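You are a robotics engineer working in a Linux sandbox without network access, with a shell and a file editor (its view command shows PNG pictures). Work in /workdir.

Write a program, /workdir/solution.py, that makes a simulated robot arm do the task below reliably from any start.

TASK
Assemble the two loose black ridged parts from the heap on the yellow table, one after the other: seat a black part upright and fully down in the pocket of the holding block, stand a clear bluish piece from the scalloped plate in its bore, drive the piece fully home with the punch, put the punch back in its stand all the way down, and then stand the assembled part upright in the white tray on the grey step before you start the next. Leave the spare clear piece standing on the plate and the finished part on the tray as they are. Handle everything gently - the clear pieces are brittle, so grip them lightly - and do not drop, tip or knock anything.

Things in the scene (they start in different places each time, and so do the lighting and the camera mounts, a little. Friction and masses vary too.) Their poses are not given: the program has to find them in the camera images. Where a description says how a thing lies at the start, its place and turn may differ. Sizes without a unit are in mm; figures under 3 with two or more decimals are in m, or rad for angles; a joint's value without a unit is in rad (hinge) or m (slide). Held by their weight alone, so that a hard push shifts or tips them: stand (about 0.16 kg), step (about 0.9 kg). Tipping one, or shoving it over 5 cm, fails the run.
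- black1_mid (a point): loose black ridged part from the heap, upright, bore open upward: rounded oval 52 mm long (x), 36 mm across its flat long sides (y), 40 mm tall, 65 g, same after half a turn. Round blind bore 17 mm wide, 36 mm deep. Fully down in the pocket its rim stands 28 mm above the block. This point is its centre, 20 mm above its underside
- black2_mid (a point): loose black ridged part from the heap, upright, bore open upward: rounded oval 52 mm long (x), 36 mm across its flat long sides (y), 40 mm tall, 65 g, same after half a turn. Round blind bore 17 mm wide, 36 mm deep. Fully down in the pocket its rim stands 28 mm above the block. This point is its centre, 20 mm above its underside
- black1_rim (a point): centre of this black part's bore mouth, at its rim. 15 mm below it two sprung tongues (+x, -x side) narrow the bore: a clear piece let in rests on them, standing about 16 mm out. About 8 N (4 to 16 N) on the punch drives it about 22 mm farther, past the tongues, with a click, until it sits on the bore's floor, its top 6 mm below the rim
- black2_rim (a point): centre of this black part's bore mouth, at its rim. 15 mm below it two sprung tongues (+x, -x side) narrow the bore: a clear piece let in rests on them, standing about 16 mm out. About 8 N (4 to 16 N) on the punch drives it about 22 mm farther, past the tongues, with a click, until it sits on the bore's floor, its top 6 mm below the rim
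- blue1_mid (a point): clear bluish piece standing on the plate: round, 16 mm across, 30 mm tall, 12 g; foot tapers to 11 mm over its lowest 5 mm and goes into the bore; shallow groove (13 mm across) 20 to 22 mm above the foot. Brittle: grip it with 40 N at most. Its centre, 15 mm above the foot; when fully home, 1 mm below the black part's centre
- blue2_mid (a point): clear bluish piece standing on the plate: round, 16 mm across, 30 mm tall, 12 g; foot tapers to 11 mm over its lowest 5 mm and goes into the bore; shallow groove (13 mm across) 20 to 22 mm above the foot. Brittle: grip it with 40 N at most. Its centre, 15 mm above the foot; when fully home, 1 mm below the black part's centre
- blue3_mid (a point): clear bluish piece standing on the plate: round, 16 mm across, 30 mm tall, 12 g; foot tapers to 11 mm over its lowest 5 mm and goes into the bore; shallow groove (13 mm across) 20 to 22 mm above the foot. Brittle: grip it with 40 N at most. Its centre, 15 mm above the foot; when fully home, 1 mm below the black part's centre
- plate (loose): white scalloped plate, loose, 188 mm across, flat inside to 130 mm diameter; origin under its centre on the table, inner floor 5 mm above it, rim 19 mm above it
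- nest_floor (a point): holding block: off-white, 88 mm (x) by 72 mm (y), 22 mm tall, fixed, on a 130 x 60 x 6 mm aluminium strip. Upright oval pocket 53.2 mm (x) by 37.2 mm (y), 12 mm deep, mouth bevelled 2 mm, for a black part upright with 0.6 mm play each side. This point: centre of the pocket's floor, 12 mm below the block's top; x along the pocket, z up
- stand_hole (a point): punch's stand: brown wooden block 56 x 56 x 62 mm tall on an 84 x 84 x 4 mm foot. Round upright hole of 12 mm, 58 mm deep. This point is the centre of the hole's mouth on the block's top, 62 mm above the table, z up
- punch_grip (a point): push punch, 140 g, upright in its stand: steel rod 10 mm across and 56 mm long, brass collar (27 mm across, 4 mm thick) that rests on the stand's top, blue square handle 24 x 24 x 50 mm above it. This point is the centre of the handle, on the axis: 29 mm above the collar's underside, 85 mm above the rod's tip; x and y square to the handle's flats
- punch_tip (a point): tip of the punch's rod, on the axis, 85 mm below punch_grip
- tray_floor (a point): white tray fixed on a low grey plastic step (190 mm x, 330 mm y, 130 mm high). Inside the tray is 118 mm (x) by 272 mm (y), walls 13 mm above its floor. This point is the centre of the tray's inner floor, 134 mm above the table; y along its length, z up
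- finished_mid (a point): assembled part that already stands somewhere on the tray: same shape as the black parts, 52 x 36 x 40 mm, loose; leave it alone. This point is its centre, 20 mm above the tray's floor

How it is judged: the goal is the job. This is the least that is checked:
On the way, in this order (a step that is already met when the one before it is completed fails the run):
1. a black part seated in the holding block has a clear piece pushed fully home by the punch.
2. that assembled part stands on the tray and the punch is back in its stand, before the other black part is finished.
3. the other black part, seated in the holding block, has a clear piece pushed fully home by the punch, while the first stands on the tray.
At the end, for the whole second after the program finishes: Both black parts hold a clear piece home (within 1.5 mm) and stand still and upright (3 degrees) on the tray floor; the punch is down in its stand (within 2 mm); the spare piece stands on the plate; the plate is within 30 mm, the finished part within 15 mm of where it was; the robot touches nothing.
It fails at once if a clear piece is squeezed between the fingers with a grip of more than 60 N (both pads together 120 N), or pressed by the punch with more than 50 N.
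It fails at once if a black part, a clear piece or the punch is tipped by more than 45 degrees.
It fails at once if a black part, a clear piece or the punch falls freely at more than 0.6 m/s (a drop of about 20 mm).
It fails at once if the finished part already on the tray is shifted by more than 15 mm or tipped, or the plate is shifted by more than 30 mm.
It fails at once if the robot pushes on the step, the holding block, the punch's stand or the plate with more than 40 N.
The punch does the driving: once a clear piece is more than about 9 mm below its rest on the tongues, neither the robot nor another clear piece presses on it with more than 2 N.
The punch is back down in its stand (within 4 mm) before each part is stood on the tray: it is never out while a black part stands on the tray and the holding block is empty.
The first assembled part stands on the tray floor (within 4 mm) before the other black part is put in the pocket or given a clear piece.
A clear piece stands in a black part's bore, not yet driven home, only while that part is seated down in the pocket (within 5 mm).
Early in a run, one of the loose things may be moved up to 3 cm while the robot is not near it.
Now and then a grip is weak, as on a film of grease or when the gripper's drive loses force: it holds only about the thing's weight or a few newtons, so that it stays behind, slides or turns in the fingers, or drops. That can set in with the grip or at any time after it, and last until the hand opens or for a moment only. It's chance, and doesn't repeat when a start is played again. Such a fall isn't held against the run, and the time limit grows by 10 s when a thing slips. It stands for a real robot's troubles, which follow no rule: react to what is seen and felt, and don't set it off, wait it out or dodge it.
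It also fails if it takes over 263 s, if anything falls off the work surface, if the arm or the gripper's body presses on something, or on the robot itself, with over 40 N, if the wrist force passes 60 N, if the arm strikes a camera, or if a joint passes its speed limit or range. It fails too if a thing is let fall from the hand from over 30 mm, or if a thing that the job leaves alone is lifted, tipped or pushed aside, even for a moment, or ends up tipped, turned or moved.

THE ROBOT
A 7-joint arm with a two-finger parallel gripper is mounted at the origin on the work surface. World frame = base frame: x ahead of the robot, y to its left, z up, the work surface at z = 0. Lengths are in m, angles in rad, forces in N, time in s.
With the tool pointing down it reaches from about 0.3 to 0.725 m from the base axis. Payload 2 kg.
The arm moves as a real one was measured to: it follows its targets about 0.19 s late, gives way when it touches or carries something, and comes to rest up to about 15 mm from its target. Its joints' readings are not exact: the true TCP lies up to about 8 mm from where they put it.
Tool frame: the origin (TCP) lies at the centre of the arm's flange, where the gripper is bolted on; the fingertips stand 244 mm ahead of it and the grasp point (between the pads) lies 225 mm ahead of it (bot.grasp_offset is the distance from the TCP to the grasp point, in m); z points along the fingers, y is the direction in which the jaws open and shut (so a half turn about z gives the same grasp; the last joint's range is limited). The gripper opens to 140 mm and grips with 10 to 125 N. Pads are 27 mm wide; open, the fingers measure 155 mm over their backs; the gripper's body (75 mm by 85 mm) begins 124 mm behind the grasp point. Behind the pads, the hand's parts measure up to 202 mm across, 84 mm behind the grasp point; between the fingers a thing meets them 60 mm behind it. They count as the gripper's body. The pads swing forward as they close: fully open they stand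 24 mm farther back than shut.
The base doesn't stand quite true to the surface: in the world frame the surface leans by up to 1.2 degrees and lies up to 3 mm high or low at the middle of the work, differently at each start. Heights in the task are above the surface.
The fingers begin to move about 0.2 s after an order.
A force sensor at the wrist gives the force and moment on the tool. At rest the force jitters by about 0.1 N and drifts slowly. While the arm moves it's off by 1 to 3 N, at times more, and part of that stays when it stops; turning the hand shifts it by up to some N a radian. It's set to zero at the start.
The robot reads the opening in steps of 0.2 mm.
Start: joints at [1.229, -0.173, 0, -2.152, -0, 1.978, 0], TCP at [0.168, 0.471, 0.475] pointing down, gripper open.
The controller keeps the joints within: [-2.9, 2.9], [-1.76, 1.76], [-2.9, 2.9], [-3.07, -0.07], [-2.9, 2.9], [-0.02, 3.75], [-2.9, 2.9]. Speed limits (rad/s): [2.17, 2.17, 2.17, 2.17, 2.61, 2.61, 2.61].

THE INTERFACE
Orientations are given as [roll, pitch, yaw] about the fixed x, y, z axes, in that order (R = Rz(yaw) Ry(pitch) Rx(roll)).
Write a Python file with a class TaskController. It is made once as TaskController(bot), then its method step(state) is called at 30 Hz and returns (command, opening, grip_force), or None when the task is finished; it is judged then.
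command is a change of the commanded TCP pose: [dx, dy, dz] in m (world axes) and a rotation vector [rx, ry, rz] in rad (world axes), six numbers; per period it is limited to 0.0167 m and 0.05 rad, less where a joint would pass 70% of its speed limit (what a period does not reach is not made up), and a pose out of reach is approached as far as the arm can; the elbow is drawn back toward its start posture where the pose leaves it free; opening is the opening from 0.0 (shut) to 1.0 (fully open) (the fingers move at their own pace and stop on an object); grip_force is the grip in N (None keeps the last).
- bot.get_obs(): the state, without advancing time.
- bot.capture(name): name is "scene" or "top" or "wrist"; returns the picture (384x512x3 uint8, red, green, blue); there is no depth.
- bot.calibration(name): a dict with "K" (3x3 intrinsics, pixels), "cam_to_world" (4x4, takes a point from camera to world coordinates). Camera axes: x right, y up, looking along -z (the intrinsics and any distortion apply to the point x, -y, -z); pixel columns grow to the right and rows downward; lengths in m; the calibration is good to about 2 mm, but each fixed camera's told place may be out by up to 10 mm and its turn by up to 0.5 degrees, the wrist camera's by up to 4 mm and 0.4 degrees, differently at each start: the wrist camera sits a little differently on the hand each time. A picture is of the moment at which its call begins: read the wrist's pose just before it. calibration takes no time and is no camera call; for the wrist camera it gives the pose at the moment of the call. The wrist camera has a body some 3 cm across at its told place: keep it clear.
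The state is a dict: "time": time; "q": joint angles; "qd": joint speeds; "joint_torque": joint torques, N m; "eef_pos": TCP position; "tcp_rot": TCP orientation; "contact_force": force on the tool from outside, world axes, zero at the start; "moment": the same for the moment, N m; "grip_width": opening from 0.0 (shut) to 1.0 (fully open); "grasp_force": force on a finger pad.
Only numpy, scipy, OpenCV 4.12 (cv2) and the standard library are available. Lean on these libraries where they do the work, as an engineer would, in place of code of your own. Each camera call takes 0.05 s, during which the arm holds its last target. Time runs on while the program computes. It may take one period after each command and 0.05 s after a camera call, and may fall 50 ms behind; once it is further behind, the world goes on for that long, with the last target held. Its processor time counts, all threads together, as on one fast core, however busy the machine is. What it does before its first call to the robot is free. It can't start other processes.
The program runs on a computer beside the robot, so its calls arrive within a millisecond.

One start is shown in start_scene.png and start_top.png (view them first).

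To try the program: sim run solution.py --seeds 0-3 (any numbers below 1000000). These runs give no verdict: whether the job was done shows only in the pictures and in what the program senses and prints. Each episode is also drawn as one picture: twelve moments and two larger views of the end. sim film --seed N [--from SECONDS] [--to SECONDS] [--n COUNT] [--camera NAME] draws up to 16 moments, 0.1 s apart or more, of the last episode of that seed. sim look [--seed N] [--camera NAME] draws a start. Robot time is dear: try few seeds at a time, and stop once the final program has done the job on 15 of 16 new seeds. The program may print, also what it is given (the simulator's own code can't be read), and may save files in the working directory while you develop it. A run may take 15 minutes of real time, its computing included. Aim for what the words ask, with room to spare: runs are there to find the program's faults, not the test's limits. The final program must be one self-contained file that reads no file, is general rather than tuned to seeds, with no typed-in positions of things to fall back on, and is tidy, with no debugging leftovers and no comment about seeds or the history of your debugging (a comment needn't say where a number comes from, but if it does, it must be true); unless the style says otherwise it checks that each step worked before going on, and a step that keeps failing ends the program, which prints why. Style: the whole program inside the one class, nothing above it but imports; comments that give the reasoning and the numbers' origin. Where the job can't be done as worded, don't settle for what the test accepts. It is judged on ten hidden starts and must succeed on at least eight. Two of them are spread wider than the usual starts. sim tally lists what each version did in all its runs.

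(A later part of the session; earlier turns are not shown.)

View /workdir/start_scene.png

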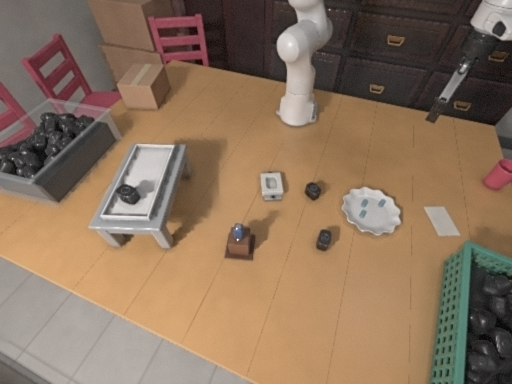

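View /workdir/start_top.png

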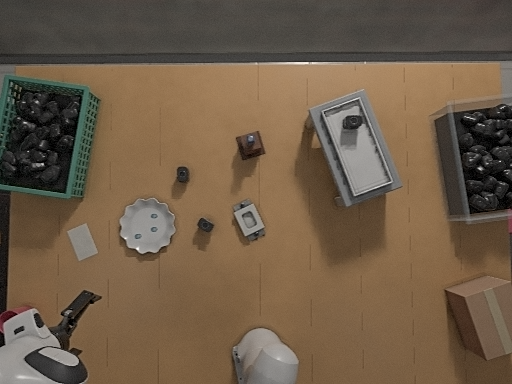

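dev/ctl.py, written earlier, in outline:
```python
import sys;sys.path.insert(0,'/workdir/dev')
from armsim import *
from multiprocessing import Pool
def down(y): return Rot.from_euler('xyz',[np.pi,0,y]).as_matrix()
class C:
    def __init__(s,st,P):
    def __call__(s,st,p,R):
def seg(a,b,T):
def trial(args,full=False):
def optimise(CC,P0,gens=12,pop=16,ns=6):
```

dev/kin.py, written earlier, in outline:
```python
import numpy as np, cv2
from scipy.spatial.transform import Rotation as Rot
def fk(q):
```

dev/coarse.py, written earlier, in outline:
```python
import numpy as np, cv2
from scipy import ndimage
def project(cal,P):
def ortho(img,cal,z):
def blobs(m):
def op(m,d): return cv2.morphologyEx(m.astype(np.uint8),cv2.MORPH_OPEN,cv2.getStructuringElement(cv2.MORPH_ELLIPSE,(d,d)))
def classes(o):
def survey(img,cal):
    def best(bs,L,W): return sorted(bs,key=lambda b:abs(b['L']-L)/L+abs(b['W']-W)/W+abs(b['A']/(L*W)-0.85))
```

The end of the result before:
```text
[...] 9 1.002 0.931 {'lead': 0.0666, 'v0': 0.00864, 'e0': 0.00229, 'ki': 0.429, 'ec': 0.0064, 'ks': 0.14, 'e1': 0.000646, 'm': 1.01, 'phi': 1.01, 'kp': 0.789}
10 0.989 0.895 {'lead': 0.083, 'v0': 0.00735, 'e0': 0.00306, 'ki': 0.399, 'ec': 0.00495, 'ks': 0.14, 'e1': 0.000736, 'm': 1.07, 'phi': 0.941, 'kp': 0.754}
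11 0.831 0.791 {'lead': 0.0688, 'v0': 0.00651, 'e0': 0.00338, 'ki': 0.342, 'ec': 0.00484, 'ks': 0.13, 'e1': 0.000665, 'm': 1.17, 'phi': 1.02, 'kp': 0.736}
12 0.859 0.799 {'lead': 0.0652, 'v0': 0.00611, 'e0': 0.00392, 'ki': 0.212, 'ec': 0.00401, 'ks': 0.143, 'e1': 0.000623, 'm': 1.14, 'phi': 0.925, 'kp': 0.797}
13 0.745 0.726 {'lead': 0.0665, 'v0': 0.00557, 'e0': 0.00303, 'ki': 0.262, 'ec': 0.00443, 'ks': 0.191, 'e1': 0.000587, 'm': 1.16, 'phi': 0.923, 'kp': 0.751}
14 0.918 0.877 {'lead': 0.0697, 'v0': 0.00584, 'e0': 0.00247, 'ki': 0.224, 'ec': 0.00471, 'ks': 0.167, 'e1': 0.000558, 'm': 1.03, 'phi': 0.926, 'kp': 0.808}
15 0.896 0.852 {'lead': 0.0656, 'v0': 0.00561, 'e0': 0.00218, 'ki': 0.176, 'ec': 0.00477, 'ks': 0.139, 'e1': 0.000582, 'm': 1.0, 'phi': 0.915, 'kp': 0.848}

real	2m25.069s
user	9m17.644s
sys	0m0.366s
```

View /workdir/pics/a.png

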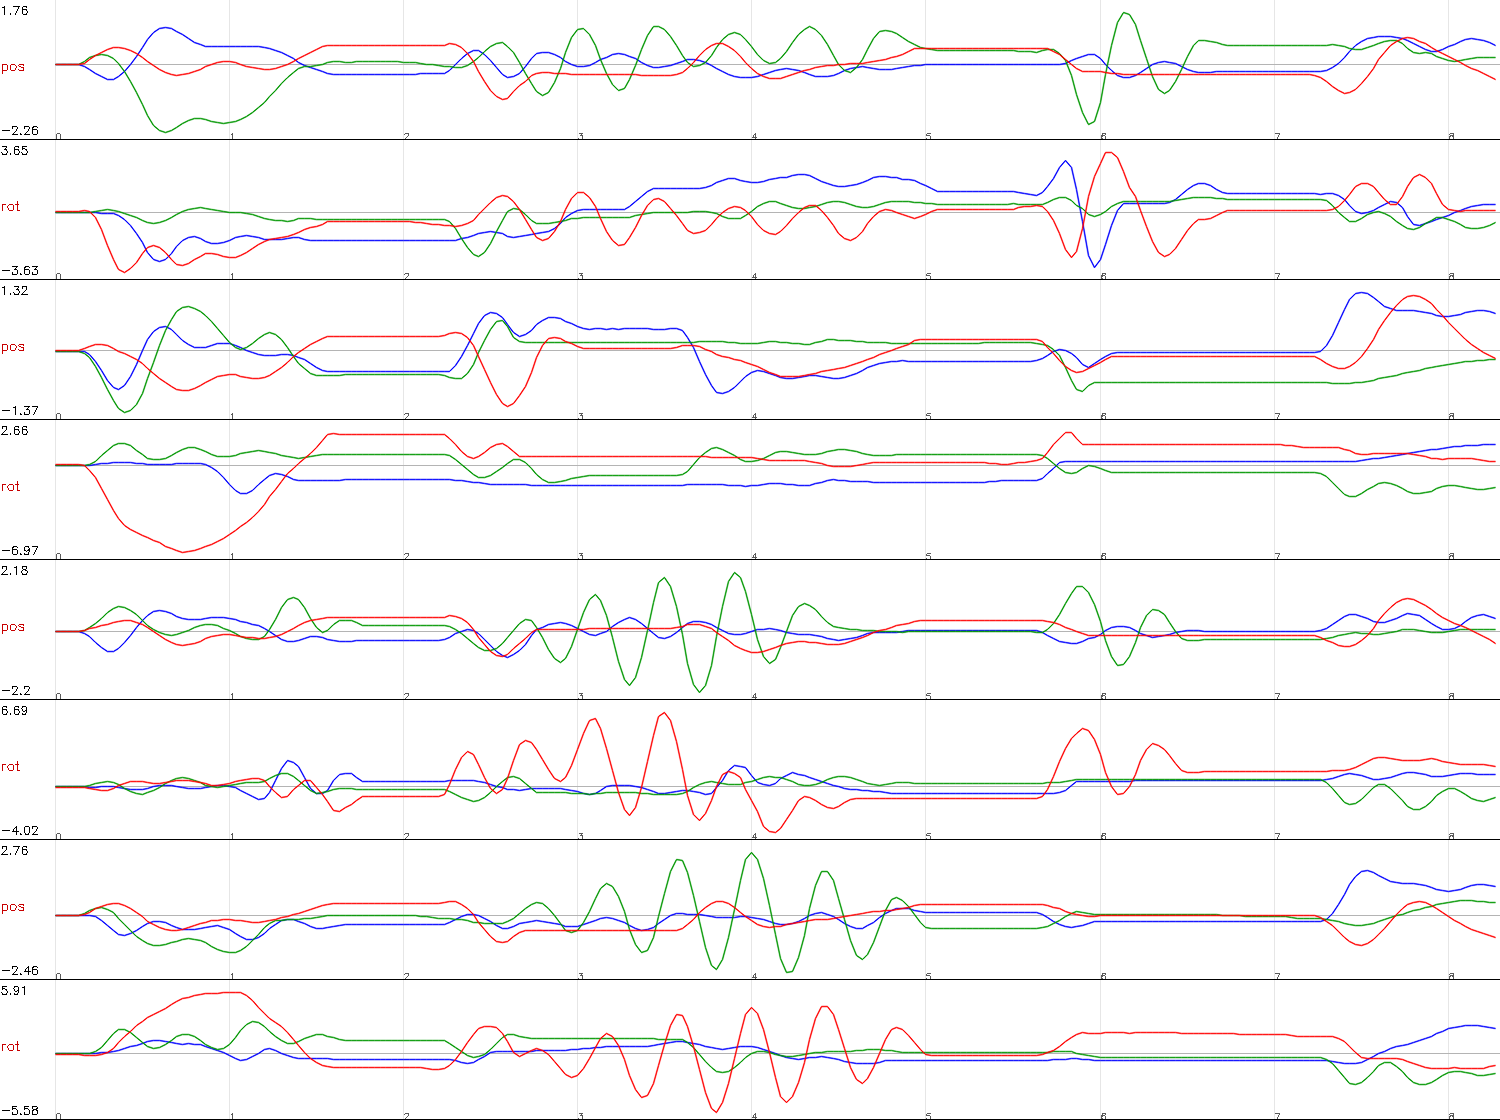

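```bash
cd /workdir; cat > dev/ctl2.py <<'E'
import sys;sys.path.insert(0,'/workdir/dev')
from ctl import *
class C2(C):
    def __call__(s,st,p,R):
        P=s.P;T,J=fk(st['q']);Ji=J.T@np.linalg.inv(J@J.T)
        s.h=[(p,R)]+s.h[:5]
        V=np.r_[p-s.h[1][0],rv(R@s.h[1][1].T)]*30;Acc=(V-s.V)*30;s.V=V
        pd,Rd=s.h[4];e=np.r_[pd-T[:3,3],rv(Rd@T[:3,:3].T)]
        Vd=np.r_[s.h[3][0]-s.h[5][0],rv(s.h[3][1]@s.h[5][1].T)]*15
        ed=Vd-J@st['qd']
        KP=np.diag(Kq)+J.T@(Kx[:,None]*J);KD=np.diag(Dq)+J.T@(Dx[:,None]*J)
        if s.k==0: s.vn=np.zeros(7)
        s.k+=1
        M=np.diag([P['m1'],P['m2'],P['m1'],P['m4'],.12,.14,.1]) if 0 else np.eye(7)*P['ma']+J.T@(np.array([P['mx']]*3+[P['mr']]*3)[:,None]*J)
        s.vn+=.3*(st['qd']-Ji@J@st['qd']-s.vn)
        vq=Ji@V;eq=Ji@(e+P['lead']*ed)
        e0=np.array([P['ea'],P['eb'],P['ea'],P['eb'],P['ec'],P['ed'],P['ee']])
        sg=np.tanh((vq+P['vn']*s.vn)/P['v0']+eq/e0)
        s.b=np.clip(s.b+(P['ks']*F0*np.tanh(eq/P['e1']))/30,-2*F0-.5,2*F0+.5)
        tau=KD@vq+M@Ji@Acc+P['phi']*F0*sg+s.b
        off=J@np.linalg.solve(KP,tau)+P['kp']*(e+P['lead']*ed)
        tp=p+off[:3];tR=rm(off[3:])@R
        d=np.r_[tp-s.cp,rv(tR@s.cR.T)]
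        d/=max(1,np.linalg.norm(d[:3])/.016,np.linalg.norm(d[3:])/.048,np.abs(Ji@d).max()/.045)
        s.cp=s.cp+d[:3];s.cR=rm(d[3:])@s.cR
        return d
if __name__=='__main__':
    P=optimise(C2,dict(lead=.06,v0=.006,ea=.004,eb=.002,ec=.003,ed=.003,ee=.005,vn=1,ks=.2,e1=.0006,ma=.2,mx=5,mr=.05,phi=.92,kp=.8),24,20,8)
    show(C2,P)
    with Pool(4) as p: print(np.sort(p.map(trial,[(P,s,C2) for s in range(500,540)])))
E
export OMP_NUM_THREADS=1 OPENBLAS_NUM_THREADS=1; time python3 dev/ctl2.py | tail -8
```

View /workdir/pics/a.png

```text
18 0.609 0.585 {'lead': 0.0598, 'v0': 0.00161, 'ea': 0.00241, 'eb': 0.000372, 'ec': 0.00268, 'ed': 0.00419, 'ee': 0.00348, 'vn': 1.55, 'ks': 0.12, 'e1': 0.000306, 'ma': 0.243, 'mx': 6.82, 'mr': 0.0767, 'phi': 0.917, 'kp': 1.03}
19 0.663 0.636 {'lead': 0.0608, 'v0': 0.0017, 'ea': 0.00272, 'eb': 0.000367, 'ec': 0.0028, 'ed': 0.00458, 'ee': 0.00361, 'vn': 1.42, 'ks': 0.119, 'e1': 0.00033, 'ma': 0.225, 'mx': 6.97, 'mr': 0.0709, 'phi': 0.943, 'kp': 0.991}
20 0.674 0.647 {'lead': 0.0599, 'v0': 0.00153, 'ea': 0.00228, 'eb': 0.000401, 'ec': 0.00274, 'ed': 0.00479, 'ee': 0.00373, 'vn': 1.44, 'ks': 0.128, 'e1': 0.000324, 'ma': 0.207, 'mx': 6.82, 'mr': 0.0648, 'phi': 0.982, 'kp': 0.967}
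21 0.747 0.674 {'lead': 0.0505, 'v0': 0.00173, 'ea': 0.00245, 'eb': 0.000455, 'ec': 0.00245, 'ed': 0.0048, 'ee': 0.00355, 'vn': 1.34, 'ks': 0.134, 'e1': 0.000376, 'ma': 0.199, 'mx': 6.91, 'mr': 0.064, 'phi': 0.967, 'kp': 0.914}
22 0.696 0.696 {'lead': 0.0529, 'v0': 0.00165, 'ea': 0.00236, 'eb': 0.000492, 'ec': 0.00215, 'ed': 0.00449, 'ee': 0.0032, 'vn': 1.29, 'ks': 0.139, 'e1': 0.000453, 'ma': 0.195, 'mx': 6.41, 'mr': 0.0645, 'phi': 0.969, 'kp': 0.948}
23 0.607 0.596 {'lead': 0.0549, 'v0': 0.0016, 'ea': 0.00231, 'eb': 0.000518, 'ec': 0.00215, 'ed': 0.00427, 'ee': 0.00311, 'vn': 1.23, 'ks': 0.141, 'e1': 0.000439, 'ma': 0.202, 'mx': 6.29, 'mr': 0.0651, 'phi': 0.97, 'kp': 0.925}
[0.443 0.449 0.464 0.468 0.476 0.489 0.498 0.509 0.517 0.533 0.557 0.557 0.559 0.56  0.589 0.59  0.59  0.593 0.602 0.605 0.629 0.629 0.646 0.649
 0.652 0.663 0.669 0.674 0.681 0.687 0.699 0.719 0.731 0.751 0.771 0.828 0.89  0.896 0.914 1.096]

real	5m29.374s
user	21m18.506s
sys	0m0.573s
```

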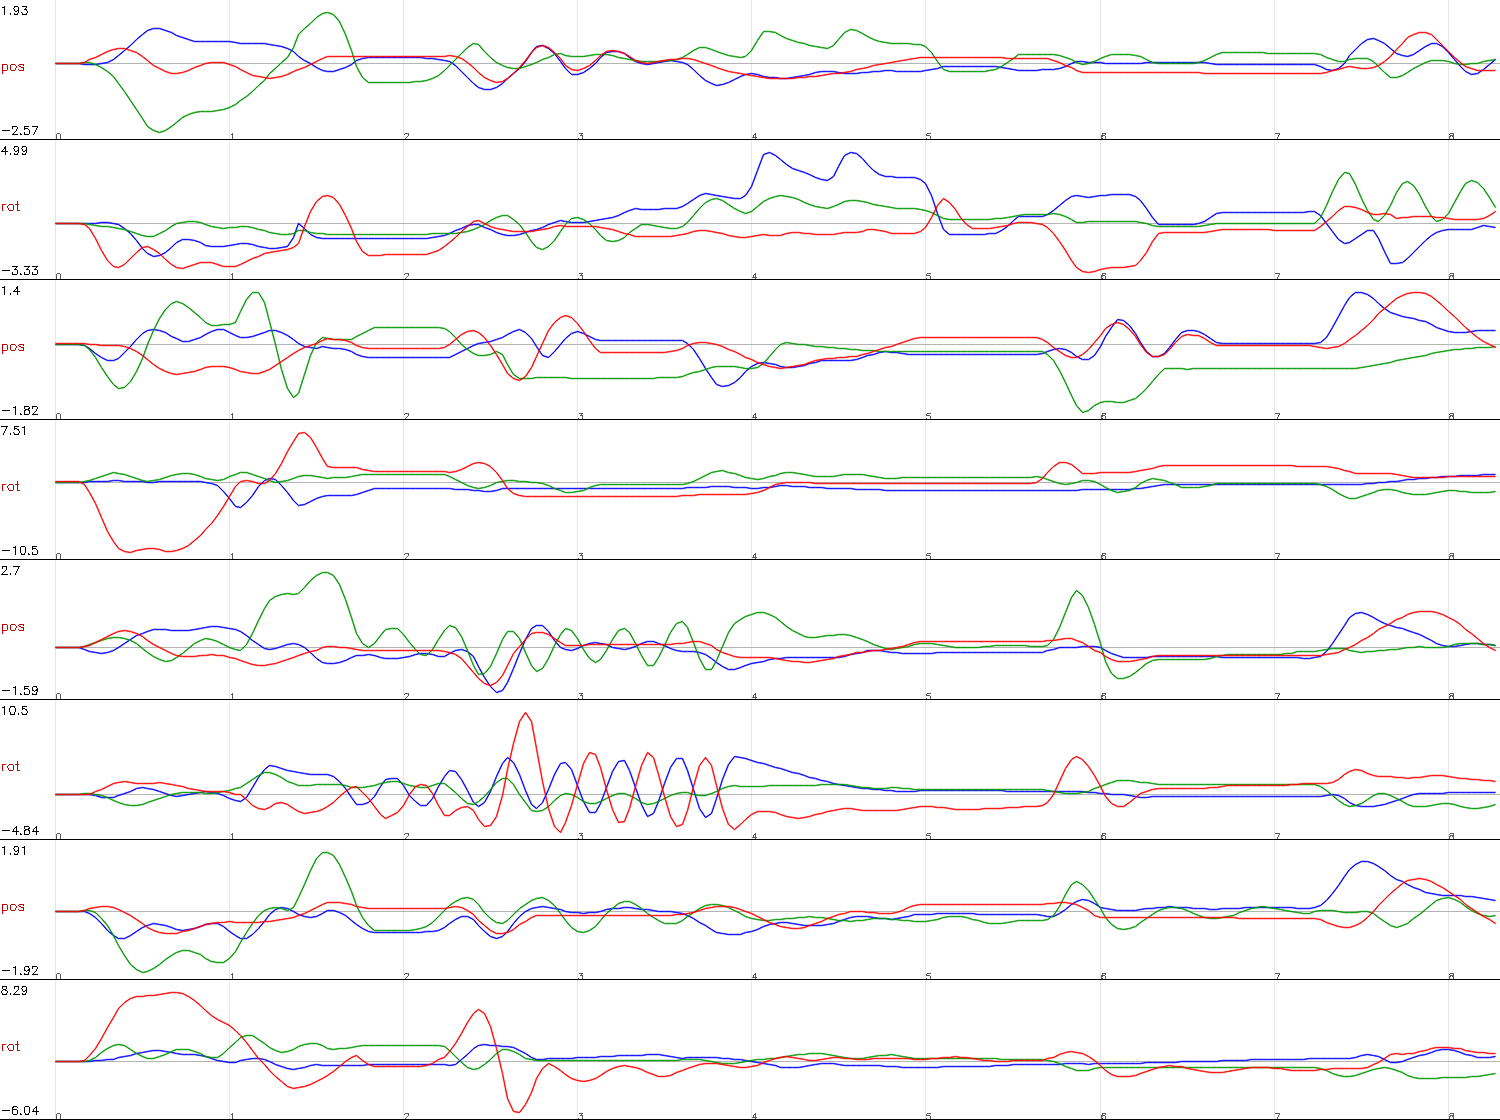

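```bash
cd /workdir; cat > dev/v4.py <<'E'
import pickle, numpy as np, cv2,sys,glob
ims=[]
for f in sorted(glob.glob('data/ex_*')):
    log,shots=pickle.load(open(f,'rb'))
    for tag,st,c,im in shots:
        if tag in('open1.00','open0.70','open0.25'): ims.append(cv2.resize(im[195:290,80:440,::-1],None,fx=4,fy=3,interpolation=cv2.INTER_CUBIC))
cv2.imwrite('pics/b.png',np.vstack(ims[:3]+ims[3:5]))
ims=[]
for tag,st,c,im in shots:
    if tag in('plate_lo','black_lo','nest_lo','stand_lo','black_hi','stand_hi'): ims.append(cv2.resize(im[150:270,190:320,::-1],None,fx=4,fy=4,interpolation=cv2.INTER_CUBIC))
cv2.imwrite('pics/c.png',np.vstack([np.hstack(ims[:3]),np.hstack(ims[3:])]))
ims=[pickle.load(open(f'data/s0_{k}.pkl','rb'))['wrist'][0][170:290,60:450,::-1] for k in range(12)]
cv2.imwrite('pics/a.png',np.vstack([np.hstack(ims[i:i+3]) for i in range(0,12,3)]))
E
python3 dev/v4.py
```

View /workdir/pics/b.png

View /workdir/pics/c.png

View /workdir/pics/a.png

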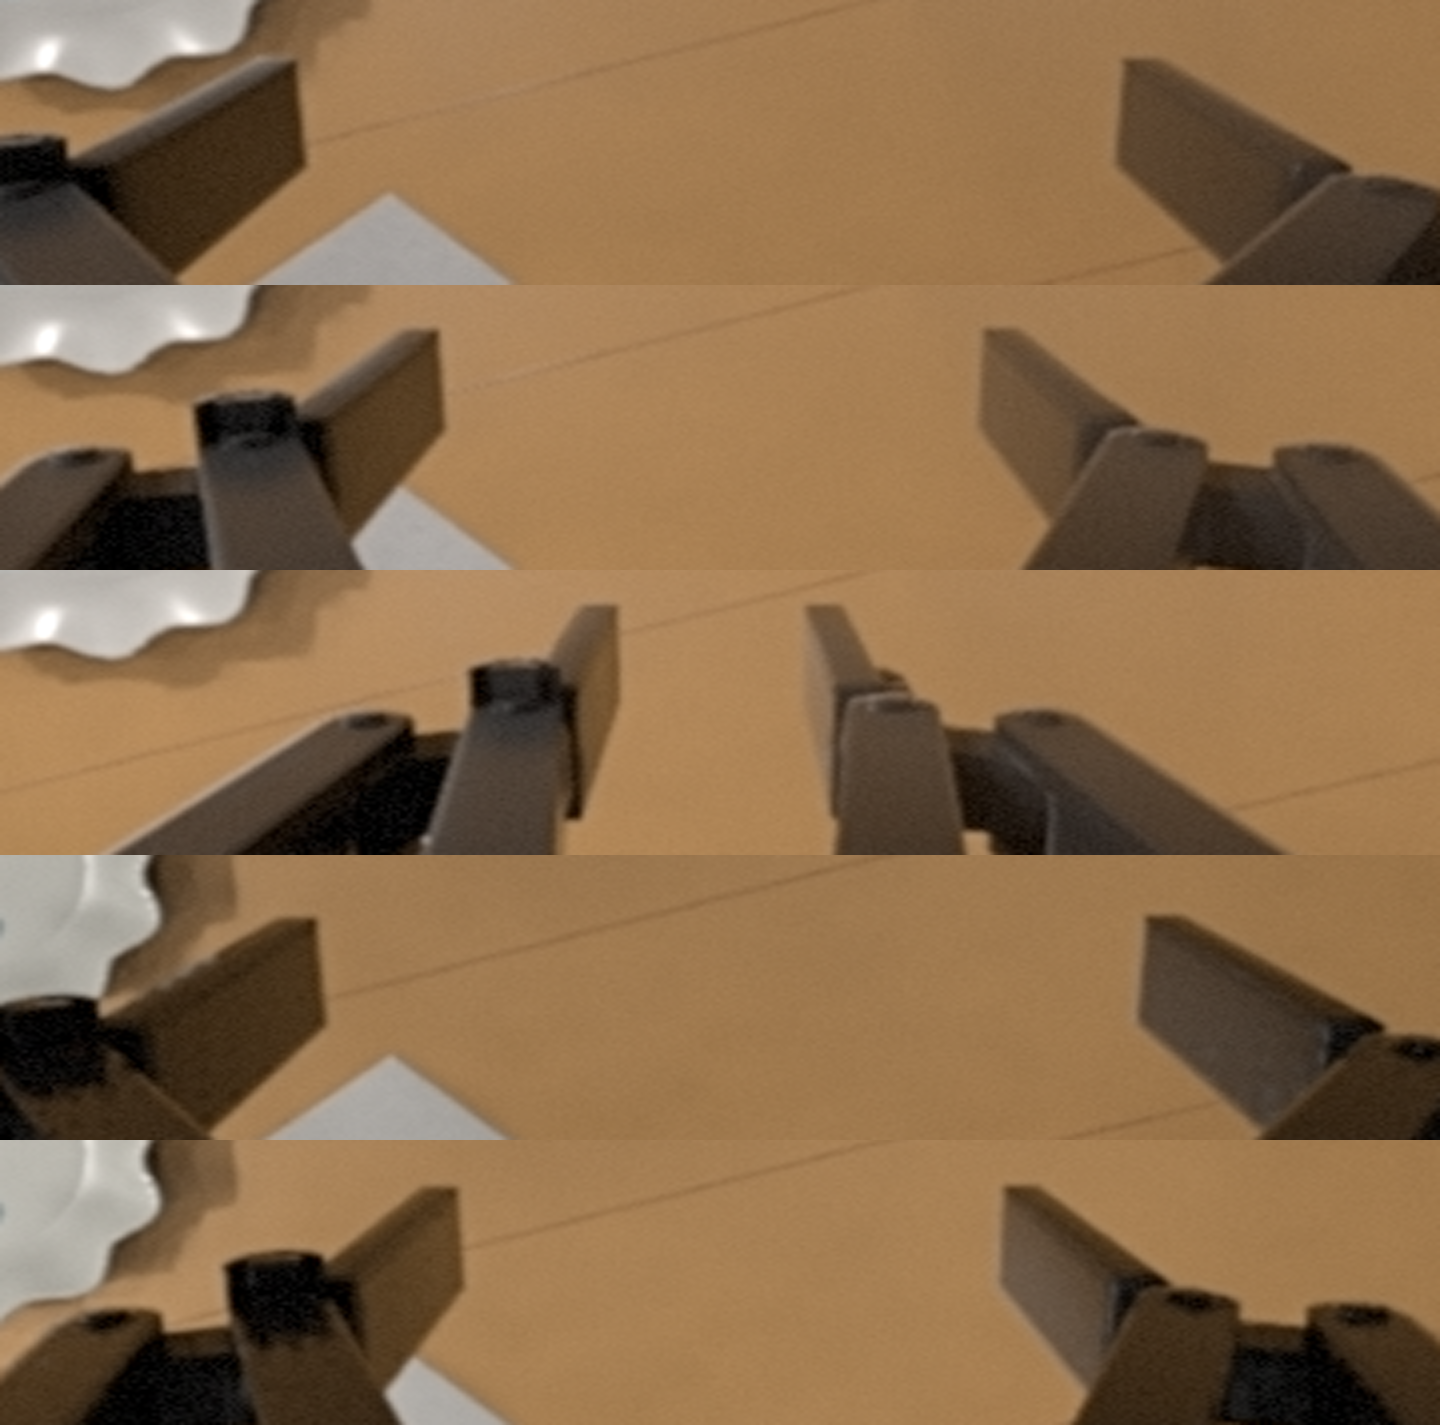

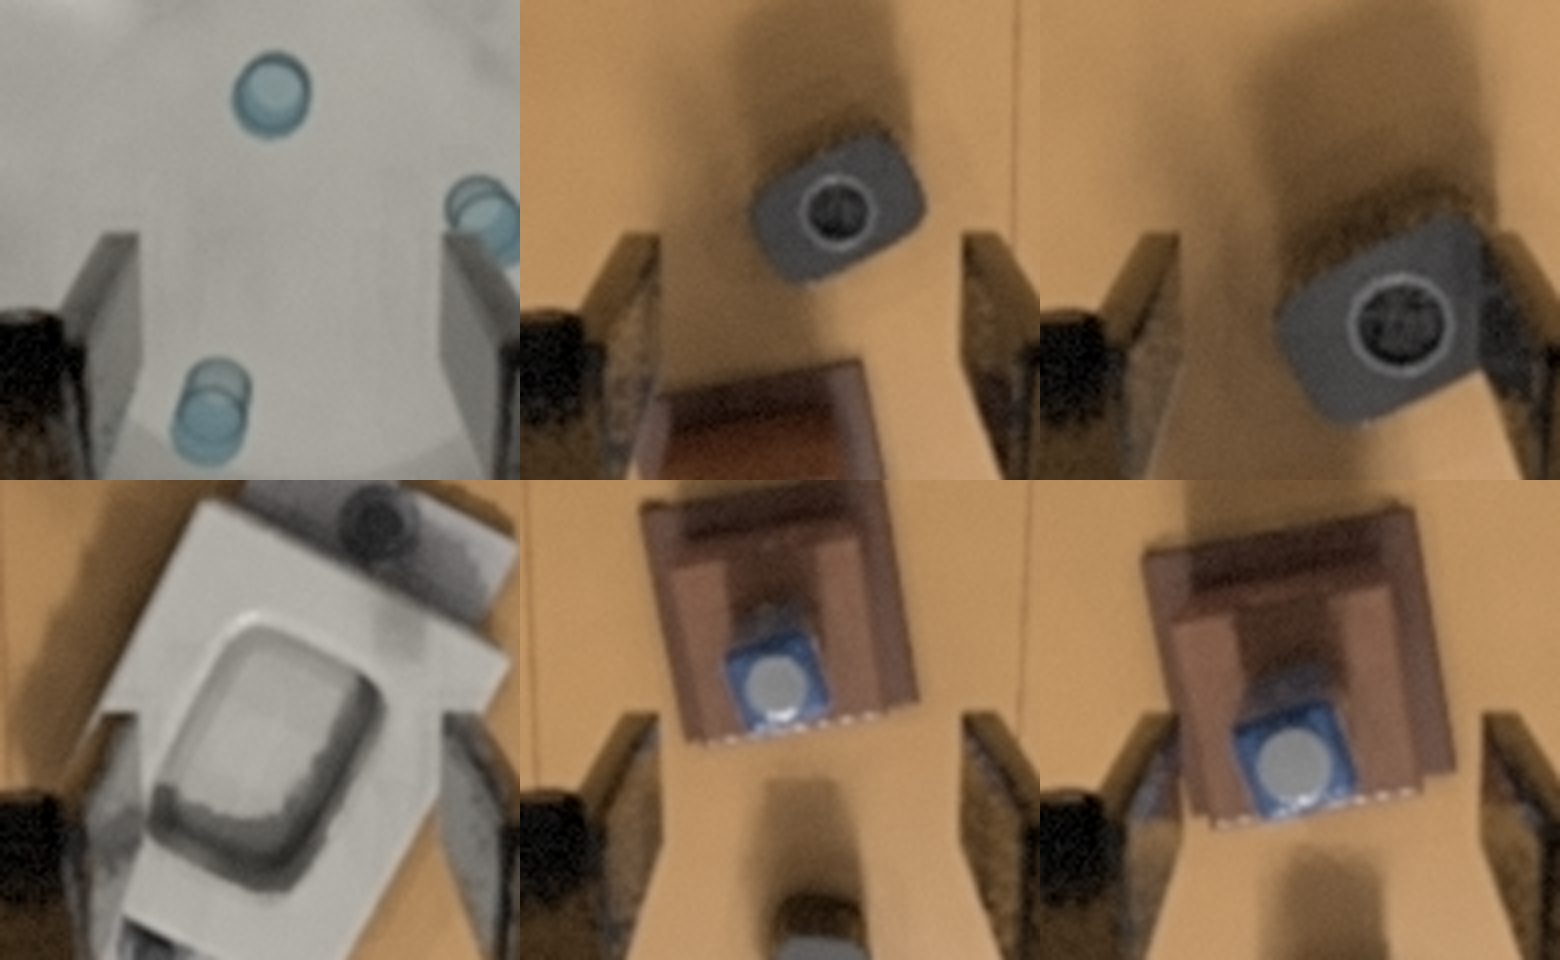

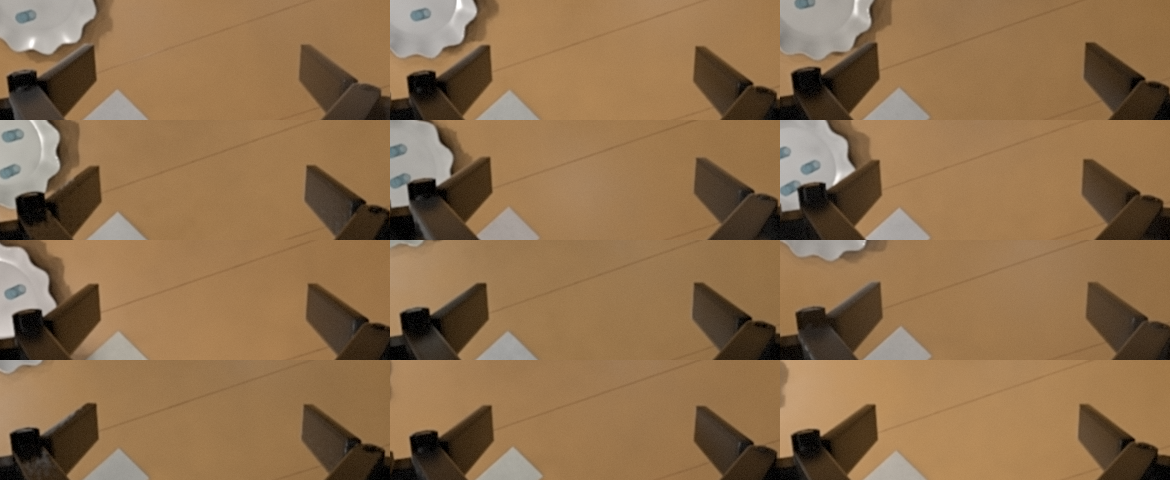

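```bash
cd /workdir; cat > dev/fit0.py <<'E'
import pickle,glob,sys
sys.path.insert(0,'dev')
from kin import *
from scipy.optimize import least_squares
np.set_printoptions(precision=2,suppress=True,linewidth=170)
def rm(v): return cv2.Rodrigues(np.asarray(v,float))[0]
def pose(x):
    T=np.eye(4);T[:3,:3]=rm(x[3:6]);T[:3,3]=x[:3];return T
def proj(K,T,P):
    c=(P-T[:3,3])@T[:3,:3]*[1,-1,-1];return c[:,:2]/c[:,2:]*[K[0,0],K[1,1]]+K[:2,2]
def seg(a,b,n):
    a,b=np.array(a,float),np.array(b,float);u=np.linspace(0,1,n)[:,None];return a+u*(b-a),np.tile((b-a)/np.linalg.norm(b-a),(n,1))
def cat(l): return np.vstack([a for a,b in l]),np.vstack([b for a,b in l])
def search(g,uv,n,reach):
    s=np.arange(-reach-1,reach+1.01,.5);m=(uv[:,None]+s[None,:,None]*n[:,None]).astype(np.float32)
    pr=cv2.remap(g,m[...,0],m[...,1],cv2.INTER_CUBIC);d=np.abs(pr[:,2:]-pr[:,:-2])
    k=d[:,1:-1].argmax(1)+1;i=np.arange(len(k));a,b,c=d[i,k-1],d[i,k],d[i,k+1]
    off=s[k+1]+.25*np.clip((a-c)/np.minimum(a-2*b+c,-1e-6),-2,2)
    return uv+off[:,None]*n,b
def fit(items,x0,prior,reaches):
    # items: list of (gray,f(x)->(uv,uv_ahead))
    x=np.array(x0,float)
    for r in reaches:
        ob=[]
        for g,f in items:
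            uv,u2=f(x);t=u2-uv;t/=np.linalg.norm(t,axis=1)[:,None];n=np.c_[t[:,1],-t[:,0]];p,w=search(g,uv,n,r);ob.append((p,n,np.clip(w/8,0,1)))
        def res(x): return np.concatenate([((f(x)[0]-p)*n).sum(1)*w for (g,f),(p,n,w) in zip(items,ob)]+[(x-x0)/prior*.3])
        s=least_squares(res,x,loss='soft_l1' if r>3 else 'cauchy',f_scale=.4,x_scale=prior);x=s.x
    return x,s.fun,np.sqrt(np.diag(np.linalg.inv(s.jac.T@s.jac)))*.25
def gray(im): return cv2.GaussianBlur(cv2.cvtColor(im,cv2.COLOR_RGB2GRAY).astype(np.float32),(0,0),.7)
def tcp(st):
    T=np.eye(4);T[:3,:3]=Rot.from_euler('xyz',st['tcp_rot']).as_matrix();T[:3,3]=st['eef_pos'];return T
def tipz(w): return .244-.1*(.9988-np.sqrt(1-(w/.2-.049)**2))
def pads(w,hw=.0135,th=.0075,dz=0,dw=0):
    z=tipz(w)+dz;l=[];w=w+dw
    for s in(1,-1):
        y=s*w/2;yo=y+s*th
        l+=[seg([-hw+.002,y,z],[hw-.002,y,z],14),seg([-hw,y+s*.0015,z],[-hw,yo-s*.0015,z],5),seg([-hw,yo,z-.004],[-hw,yo,z-.04],12),seg([hw,y,z-.004],[hw,y,z-.035],12)]
    return cat(l)
def draw(im,uv,box,k=5):
    x0,y0,x1,y1=box;o=cv2.resize(im[y0:y1,x0:x1,::-1],None,fx=k,fy=k,interpolation=cv2.INTER_CUBIC)
    for p in uv: cv2.circle(o,(int((p[0]-x0+.5)*k),int((p[1]-y0+.5)*k)),1,(0,255,0),-1)
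    return o
def calib(sh,free=False):
    X=np.linalg.inv(tcp(sh[0][1]))@sh[0][2]['cam_to_world'];K=sh[0][2]['K']
    def mk(w):
        def f(x):
            P,t=pads(w,.0135+x[6],.0075+x[7],x[8]*w/.14,x[9]);T=X.copy();T[:3,3]+=x[:3];T[:3,:3]=rm(x[3:6])@X[:3,:3]
            return proj(K,T,P),proj(K,T,P+1e-4*t)
        return f
    it=[(gray(s[3]),mk(s[1]['grip_width']*.14)) for s in sh]
    x,r,sd=fit(it,np.zeros(10),np.array([.003]*3+[.005]*3+[1e-3 if free else 1e-6]*4),(8,5,3,2,2))
    T=X.copy();T[:3,3]+=x[:3];T[:3,:3]=rm(x[3:6])@X[:3,:3]
    return x,r,sd,T,it
if __name__=='__main__':
    for k in range(12):
        d=pickle.load(open(f'data/s0_{k}.pkl','rb'));x,r,sd,T,it=calib([('',d['st'],d['wrist'][1],d['wrist'][0])]);print(k,x[:6]*1e3,np.median(abs(r)).round(2))
    ims=[]
    for f in sorted(glob.glob('data/ex_*')):
        log,shots=pickle.load(open(f,'rb'));sh=[s for s in shots if s[0] in('open1.00','open0.70','open0.40','open0.25')]
        for free in (0,1):
            x,r,sd,T,it=calib(sh,free);print(x*1e3,sd*1e3,np.median(abs(r)),r.std())
        ims+=[draw(sh[i][3],it[i][1](x)[0],(110,200,410,270)) for i in (0,2)]
    cv2.imwrite('pics/a.png',np.vstack(ims))
E
python3 dev/fit0.py
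```

View /workdir/pics/a.png

```text
0 [-5.38 -2.44  4.39  1.77 18.51  5.85] 0.44
1 [-8.84  2.07  4.22  2.43 33.05 -5.92] 0.32
2 [  0.98  -7.94   4.54 -33.85  -2.35  10.11] 0.37
3 [-7.78  3.06  6.05  8.74 30.93  0.76] 0.23
4 [  3.27  -6.52   1.49 -34.2    0.33   3.87] 0.29
5 [-3.1  -0.07  1.1  -0.72 22.16  2.7 ] 0.31
6 [-6.15  4.27  7.8  12.26 32.19 -1.85] 0.27
7 [-4.73 -0.75  5.46 -0.36 24.94  1.43] 0.33
8 [-5.3   2.46  5.45  1.95 29.49  1.07] 0.28
9 [-6.09 -0.88  5.45 -2.54 28.57 -5.49] 0.35
10 [-8.59  1.83  3.32 -1.33 30.41 -2.77] 0.23
11 [-6.22 -2.28  2.09  0.65 22.39  0.37] 0.33
[-6.59 -2.34  4.89  2.23 23.96  5.12 -0.   -0.    0.    0.  ] [0.39 0.39 0.19 1.56 1.97 1.13 0.   0.   0.   0.  ] 0.3981982916135336 1.0488504147997826
[-2.57 -2.54  1.55  1.02  8.04  4.3  -1.05 -0.72 -1.05  0.73] [0.36 0.29 0.65 1.16 2.05 0.75 0.04 0.05 0.45 0.1 ] 0.12161258930024507 0.4159582887863765
[ -1.96  -3.39   4.14 -19.14   0.87   4.29  -0.    -0.     0.     0.  ] [0.32 0.42 0.15 1.68 1.58 1.01 0.   0.   0.   0.  ] 0.3675537112728575 1.044884053448585
[-2.31  1.87  3.15  3.94  5.57  2.92 -0.9  -0.96 -0.03  0.69] [0.38 0.27 0.61 1.11 2.16 0.68 0.04 0.05 0.41 0.11] 0.1449674805974993 0.4864589920682405
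```

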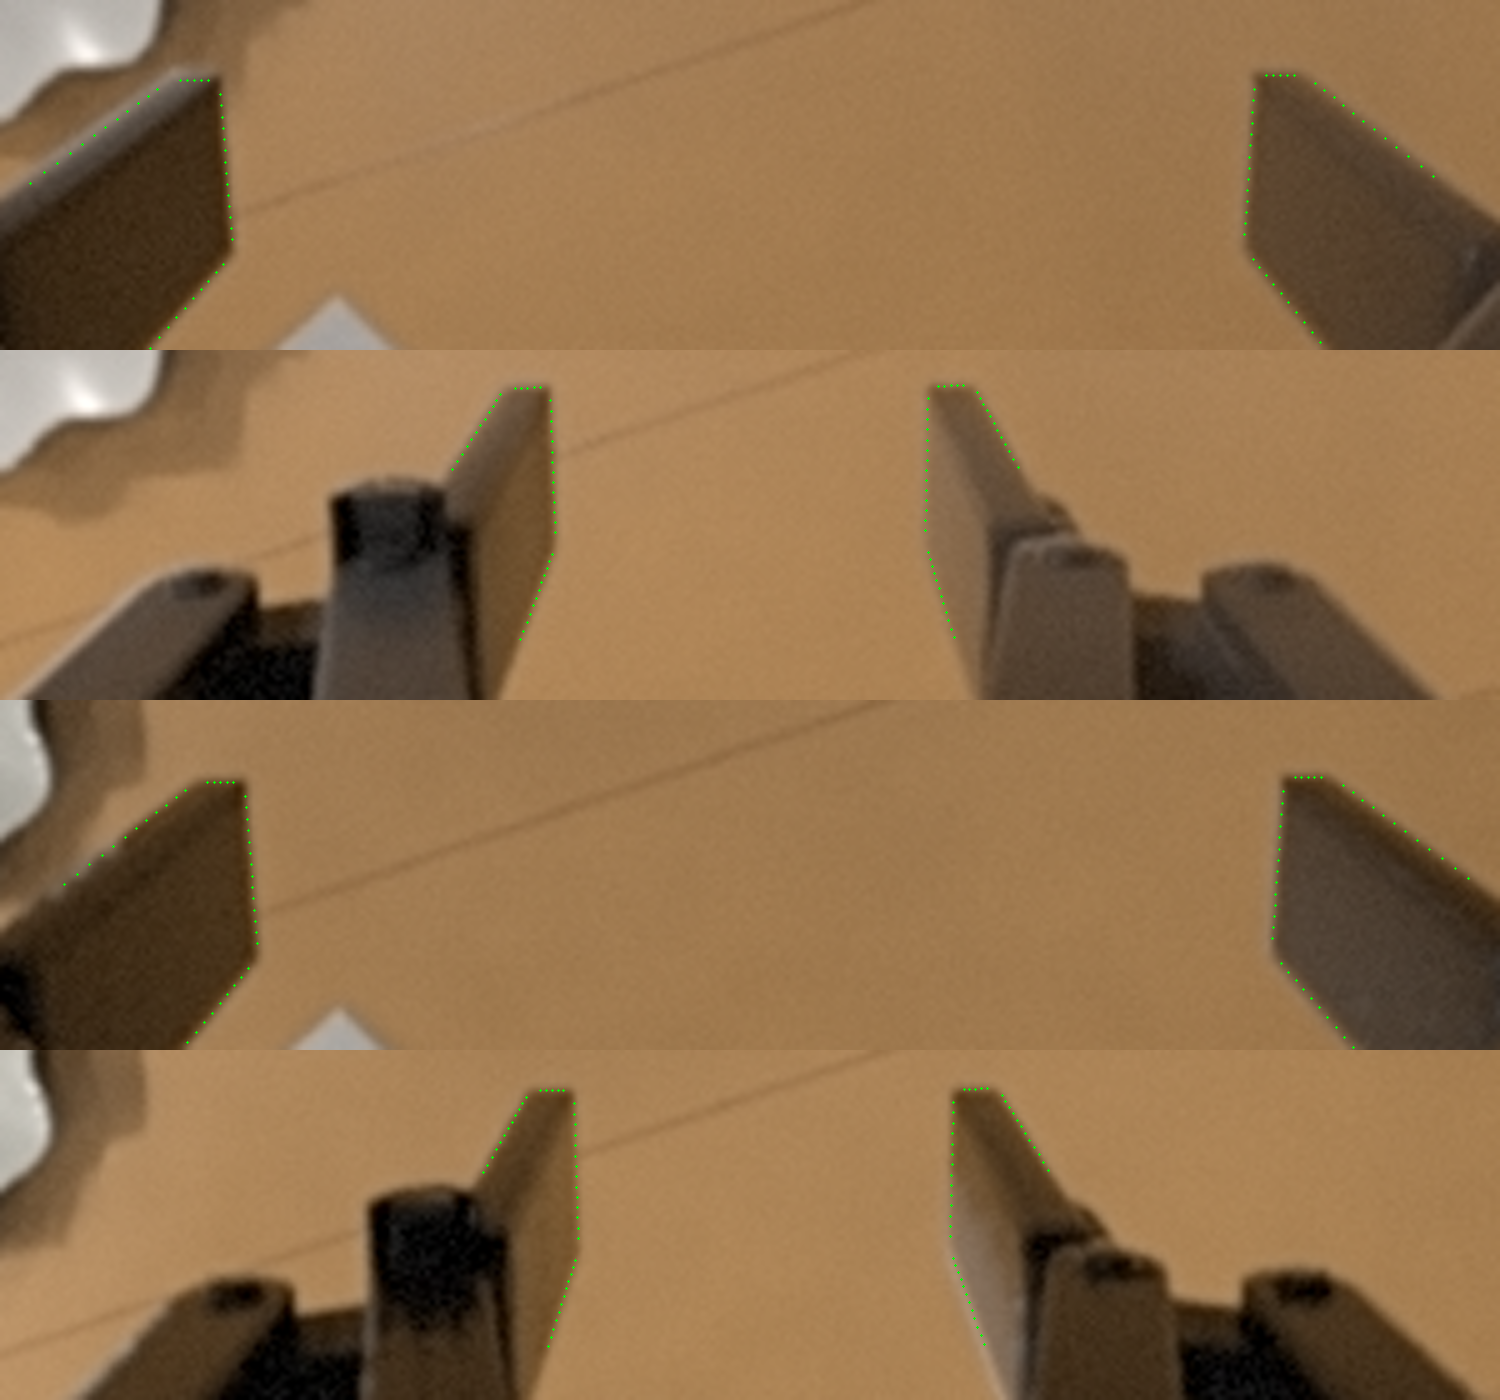

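```bash
cd /workdir; cat > dev/ba.py <<'E'
from fit0 import *
from coarse import survey
import itertools
def handmask(K,X,w):
    m=np.zeros((384,512),np.uint8);z=tipz(w)
    for s in(1,-1):
        for xs,ys,zs in(((-.014,.014),(w/2-.001,w/2+.009),(z+.001,z-.07)),((-.022,.02),(w/2+.003,w/2+.05),(z-.058,z-.08))):
            P=np.array(list(itertools.product(xs,s*np.array(ys),zs)));cv2.fillConvexPoly(m,cv2.convexHull(proj(K,X,P).astype(np.int32)),1)
    m[236:]=1
    return cv2.dilate(m,np.ones((7,7)))
def block(e=0):
    a,b=.044+e,.036+e
    return cat([seg([-a+.004,s*b,0],[a-.004,s*b,0],20) for s in(1,-1)]+[seg([s*a,-b+.004,0],[s*a,b-.004,0],16) for s in(1,-1)])
for f in sorted(glob.glob('data/ex_*')):
    log,shots=pickle.load(open(f,'rb'));r=survey(shots[0][3],shots[0][2])['nest']
    x,_,_,X,_=calib([s for s in shots if s[0] in('open1.00','open0.70','open0.40','open0.25')],1)
    X0=np.linalg.inv(tcp(shots[1][1]))@shots[1][2]['cam_to_world'];K=shots[1][2]['K']
    print('finger',x[:6]*1e3)
    sh=[s for s in shots if s[0][:4] in('nest','stan','step')];obs=[];ims=[]
    xn=np.r_[r['p'],.022,r['yaw']]
    for tag,st,c,im in sh:
        Tc=tcp(st)@X;P,t=block();Rn=rm([0,0,xn[3]]);uv=proj(K,Tc,P@Rn.T+xn[:3]).astype(int);m=handmask(K,X,st['grip_width']*.14)
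        ok=(uv[:,0]>5)&(uv[:,0]<505)&(uv[:,1]>5)&(uv[:,1]<378);ok[ok]=m[uv[ok,1],uv[ok,0]]==0
        if ok.sum()<20: continue
        def fn(x,P=P[ok],t=t[ok]):
            R=rm([0,0,x[3]]);return proj(K,Tc,P@R.T+x[:3]),proj(K,Tc,(P+1e-4*t)@R.T+x[:3])
        g=gray(im);x1=xn
        if not obs:
            # coarse grid
            G=cv2.GaussianBlur(np.hypot(cv2.Sobel(g,-1,1,0),cv2.Sobel(g,-1,0,1)),(0,0),1.5)
            def sc(x): u=fn(x)[0].round().astype(int);return np.minimum(G[u[:,1],u[:,0]],40).sum()
            x1=max((xn+[a,b,0,c] for a in np.arange(-.02,.02,.002) for b in np.arange(-.02,.02,.002) for c in(-.05,0,.05)),key=sc)
        x1,res,sd=fit([(g,fn)],x1,np.array([.01,.01,.01,.1]),(6,4,2,2))
        if not obs: xn=x1
        print(tag,ok.sum(),x1*1e3,np.median(abs(res)).round(2),sd*1e3)
        uv,u2=fn(x1);tt=u2-uv;tt/=np.linalg.norm(tt,axis=1)[:,None];n=np.c_[tt[:,1],-tt[:,0]];p,w=search(g,uv,n,2)
        obs.append((st['q'],ok,p,n));c0=uv.mean(0).astype(int).clip(70,[440,300]);ims.append(draw(im,uv,(c0[0]-70,c0[1]-70,c0[0]+70,c0[1]+70),2))
    def res(x):
        T=X0.copy();T[:3,3]+=x[:3];T[:3,:3]=rm(x[3:6])@X0[:3,:3];Rn=rm([x[10],x[11],0])@rm([0,0,xn[3]+x[9]]);P=block(x[12])[0]@Rn.T+xn[:3]+x[6:9]
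        K1=K.copy();K1[0,0]*=1+x[20];K1[1,1]*=1+x[20]
        return np.concatenate([((proj(K1,fk(q+x[13:20])[0]@T,P[ok])-p)*n).sum(1) for q,ok,p,n in obs]+[x/pr*.3])
    for jo,fo in((1e-7,1e-7),(.005,1e-7),(.005,.01)):
        pr=np.array([.003]*3+[.005]*3+[.02]*3+[.1,.02,.02,.0005]+[jo]*7+[fo])
        s=least_squares(res,np.zeros(21),loss='cauchy',f_scale=.4,x_scale=pr);print(s.x*1e3,np.median(abs(s.fun)).round(3));
    print('sd',np.sqrt(np.diag(np.linalg.inv(s.jac.T@s.jac)))*250)
cv2.imwrite('pics/a.png',np.vstack([np.hstack(ims[:5]),np.hstack(ims[-5:])]))
E
PYTHONPATH=dev python3 dev/ba.py
```

```text
Traceback (most recent call last):
  File "/workdir/dev/ba.py", line 1, in <module>
    from fit0 import *
  File "/workdir/dev/fit0.py", line 3, in <module>
    from kin import *
  File "/workdir/dev/kin.py", line 1, in <module>
    import numpy as np, cv2
ModuleNotFoundError: No module named 'cv2'
```

```bash
cd /workdir; python3 dev/ba.py
```

```text
finger [-2.57 -2.54  1.55  1.02  8.04  4.3 ]
nest_hi 68 [576.74 -11.82  27.15 441.6 ] 0.11 [0.13 0.08 0.46 2.22]
nest_lo 29 [574.94  -9.24  26.85 448.12] 0.17 [0.96 0.34 8.28 2.88]
nest_y 58 [575.36  -9.19  23.32 441.24] 0.13 [0.06 0.05 0.27 1.64]
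nest_y 25 [574.96  -9.59  26.53 443.95] 0.08 [1.36 1.24 8.17 2.64]
nest_y 29 [575.02  -9.33  26.84 445.37] 0.11 [0.96 0.38 8.28 2.66]
nest_d 35 [575.33  -9.47  25.23 446.41] 0.09 [0.1  0.1  0.59 3.28]
nest_d 24 [574.98  -9.44  26.81 451.17] 0.18 [1.19 0.35 8.25 3.51]
nest_d 29 [575.1   -9.59  26.86 444.76] 0.15 [1.09 0.34 8.27 2.98]
nest_d 29 [575.18  -9.33  26.77 448.08] 0.07 [1.1  0.63 8.25 2.65]
nest_d 28 [575.04  -9.62  26.93 444.  ] 0.17 [1.08 0.11 8.27 3.15]
nest_d 29 [575.05  -9.44  26.88 444.65] 0.2 [1.08 0.22 8.27 3.22]
nest_d 35 [575.48  -9.68  25.1  442.17] 0.14 [0.11 0.09 0.64 3.29]
nest_d 29 [574.78  -9.11  26.87 447.57] 0.12 [0.98 0.23 8.28 3.  ]
nest_d 31 [575.18  -9.34  24.99 446.68] 0.13 [0.14 0.12 0.86 2.98]
stand_hi 72 [578.78 -14.61  26.48 438.33] 0.4 [0.18 0.2  0.82 3.2 ]
stand_lo 72 [577.54 -13.13  23.46 437.1 ] 0.18 [0.12 0.15 0.47 2.28]
step_hi 46 [569.21  -3.65  21.61 445.17] 0.14 [0.2  0.73 1.04 6.9 ]
[-0.51  1.34 -4.09 18.14 -4.2   9.19 -1.39  1.96 -0.94 -3.3  26.8  16.4   0.54 -0.   -0.   -0.    0.    0.    0.    0.    0.  ] 0.207
[-0.48 -3.46 -0.08 -2.82 -6.23  2.01  3.11  5.07 -2.85 -4.48 35.17 17.25  0.88 -0.18 -3.85  0.88  4.46 13.81  1.64  2.52  0.  ] 0.22
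[-0.78 -3.34 -0.6  -2.34 -5.39  2.03  3.03  5.17 -2.87 -4.27 34.96 17.72  0.85 -0.18 -3.35  1.05  5.52 13.69  0.17  2.54  2.74] 0.223
sd [0.55 0.76 2.01 3.09 1.87 3.73 0.87 3.1  1.97 5.72 4.62 4.56 0.07 4.13 1.83 2.85 2.69 2.38 2.87 3.8  4.01]
finger [-2.31  1.87  3.15  3.94  5.57  2.92]
nest_hi 71 [ 532.43 -118.84   27.55 2649.71] 0.09 [0.11 0.06 0.41 2.02]
nest_lo 27 [ 531.58 -116.54   24.54 2647.77] 0.11 [0.11 0.13 0.82 4.14]
nest_y 40 [ 531.53 -116.19   22.78 2656.2 ] 0.12 [0.07 0.07 0.47 2.19]
nest_y 27 [ 532.27 -114.77   27.21 2651.18] 0.13 [0.51 0.78 8.3  2.9 ]
nest_y 34 [ 531.35 -116.29   24.83 2650.24] 0.11 [0.1  0.08 0.41 3.33]
nest_d 42 [ 531.7  -116.46   24.95 2651.39] 0.09 [0.08 0.06 0.33 2.27]
nest_d 24 [ 531.58 -116.43   27.3  2649.75] 0.21 [0.71 0.64 8.29 4.51]
nest_d 29 [ 531.8  -116.64   24.89 2647.23] 0.16 [0.11 0.1  0.68 3.74]
nest_d 38 [ 531.88 -116.34   24.92 2653.41] 0.1 [0.09 0.08 0.37 2.66]
nest_d 28 [ 531.68 -116.66   24.48 2651.67] 0.12 [0.11 0.13 0.71 4.12]
nest_d 28 [ 531.44 -116.33   24.96 2655.51] 0.19 [0.11 0.12 0.67 4.24]
nest_d 34 [ 531.57 -116.42   25.03 2651.53] 0.11 [0.09 0.08 0.45 2.95]
nest_d 27 [ 531.47 -116.46   24.18 2648.51] 0.17 [0.11 0.14 0.77 4.18]
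nest_d 29 [ 531.6  -116.5    24.24 2646.95] 0.15 [0.1  0.12 0.62 3.91]
stand_hi 72 [ 533.89 -114.58   30.79 2649.79] 0.11 [0.08 0.24 0.44 2.04]
stand_lo 72 [ 533.6  -114.32   29.33 2647.49] 0.12 [0.07 0.21 0.35 1.79]
step_hi 71 [ 530.7  -124.09   23.09 2649.42] 0.1 [0.18 0.39 0.65 2.61]
[-1.35  5.05 -6.77 19.54  0.13  8.48  0.11  2.64  1.8  -5.13 10.76 -0.02  0.72 -0.   -0.   -0.   -0.    0.   -0.    0.   -0.  ] 0.169
[ 0.47  2.76  1.78  6.99 -6.74 -2.78 -1.84  7.74 -7.84  6.95  5.99  9.08  0.58 -0.24 -0.96  4.02 -6.35 12.28  2.19 -3.44 -0.  ] 0.152
[ 0.85  2.8   1.91  7.11 -8.11 -2.88 -1.79  7.98 -8.02  7.46  6.28  9.32  0.6  -0.25 -0.78  4.41 -7.39 12.51  4.1  -3.58 -1.92] 0.152
sd [0.82 0.67 2.05 2.78 3.11 4.32 0.95 2.79 2.08 5.49 2.8  3.16 0.05 4.14 1.51 2.56 3.08 2.45 3.96 4.44 3.07]
```

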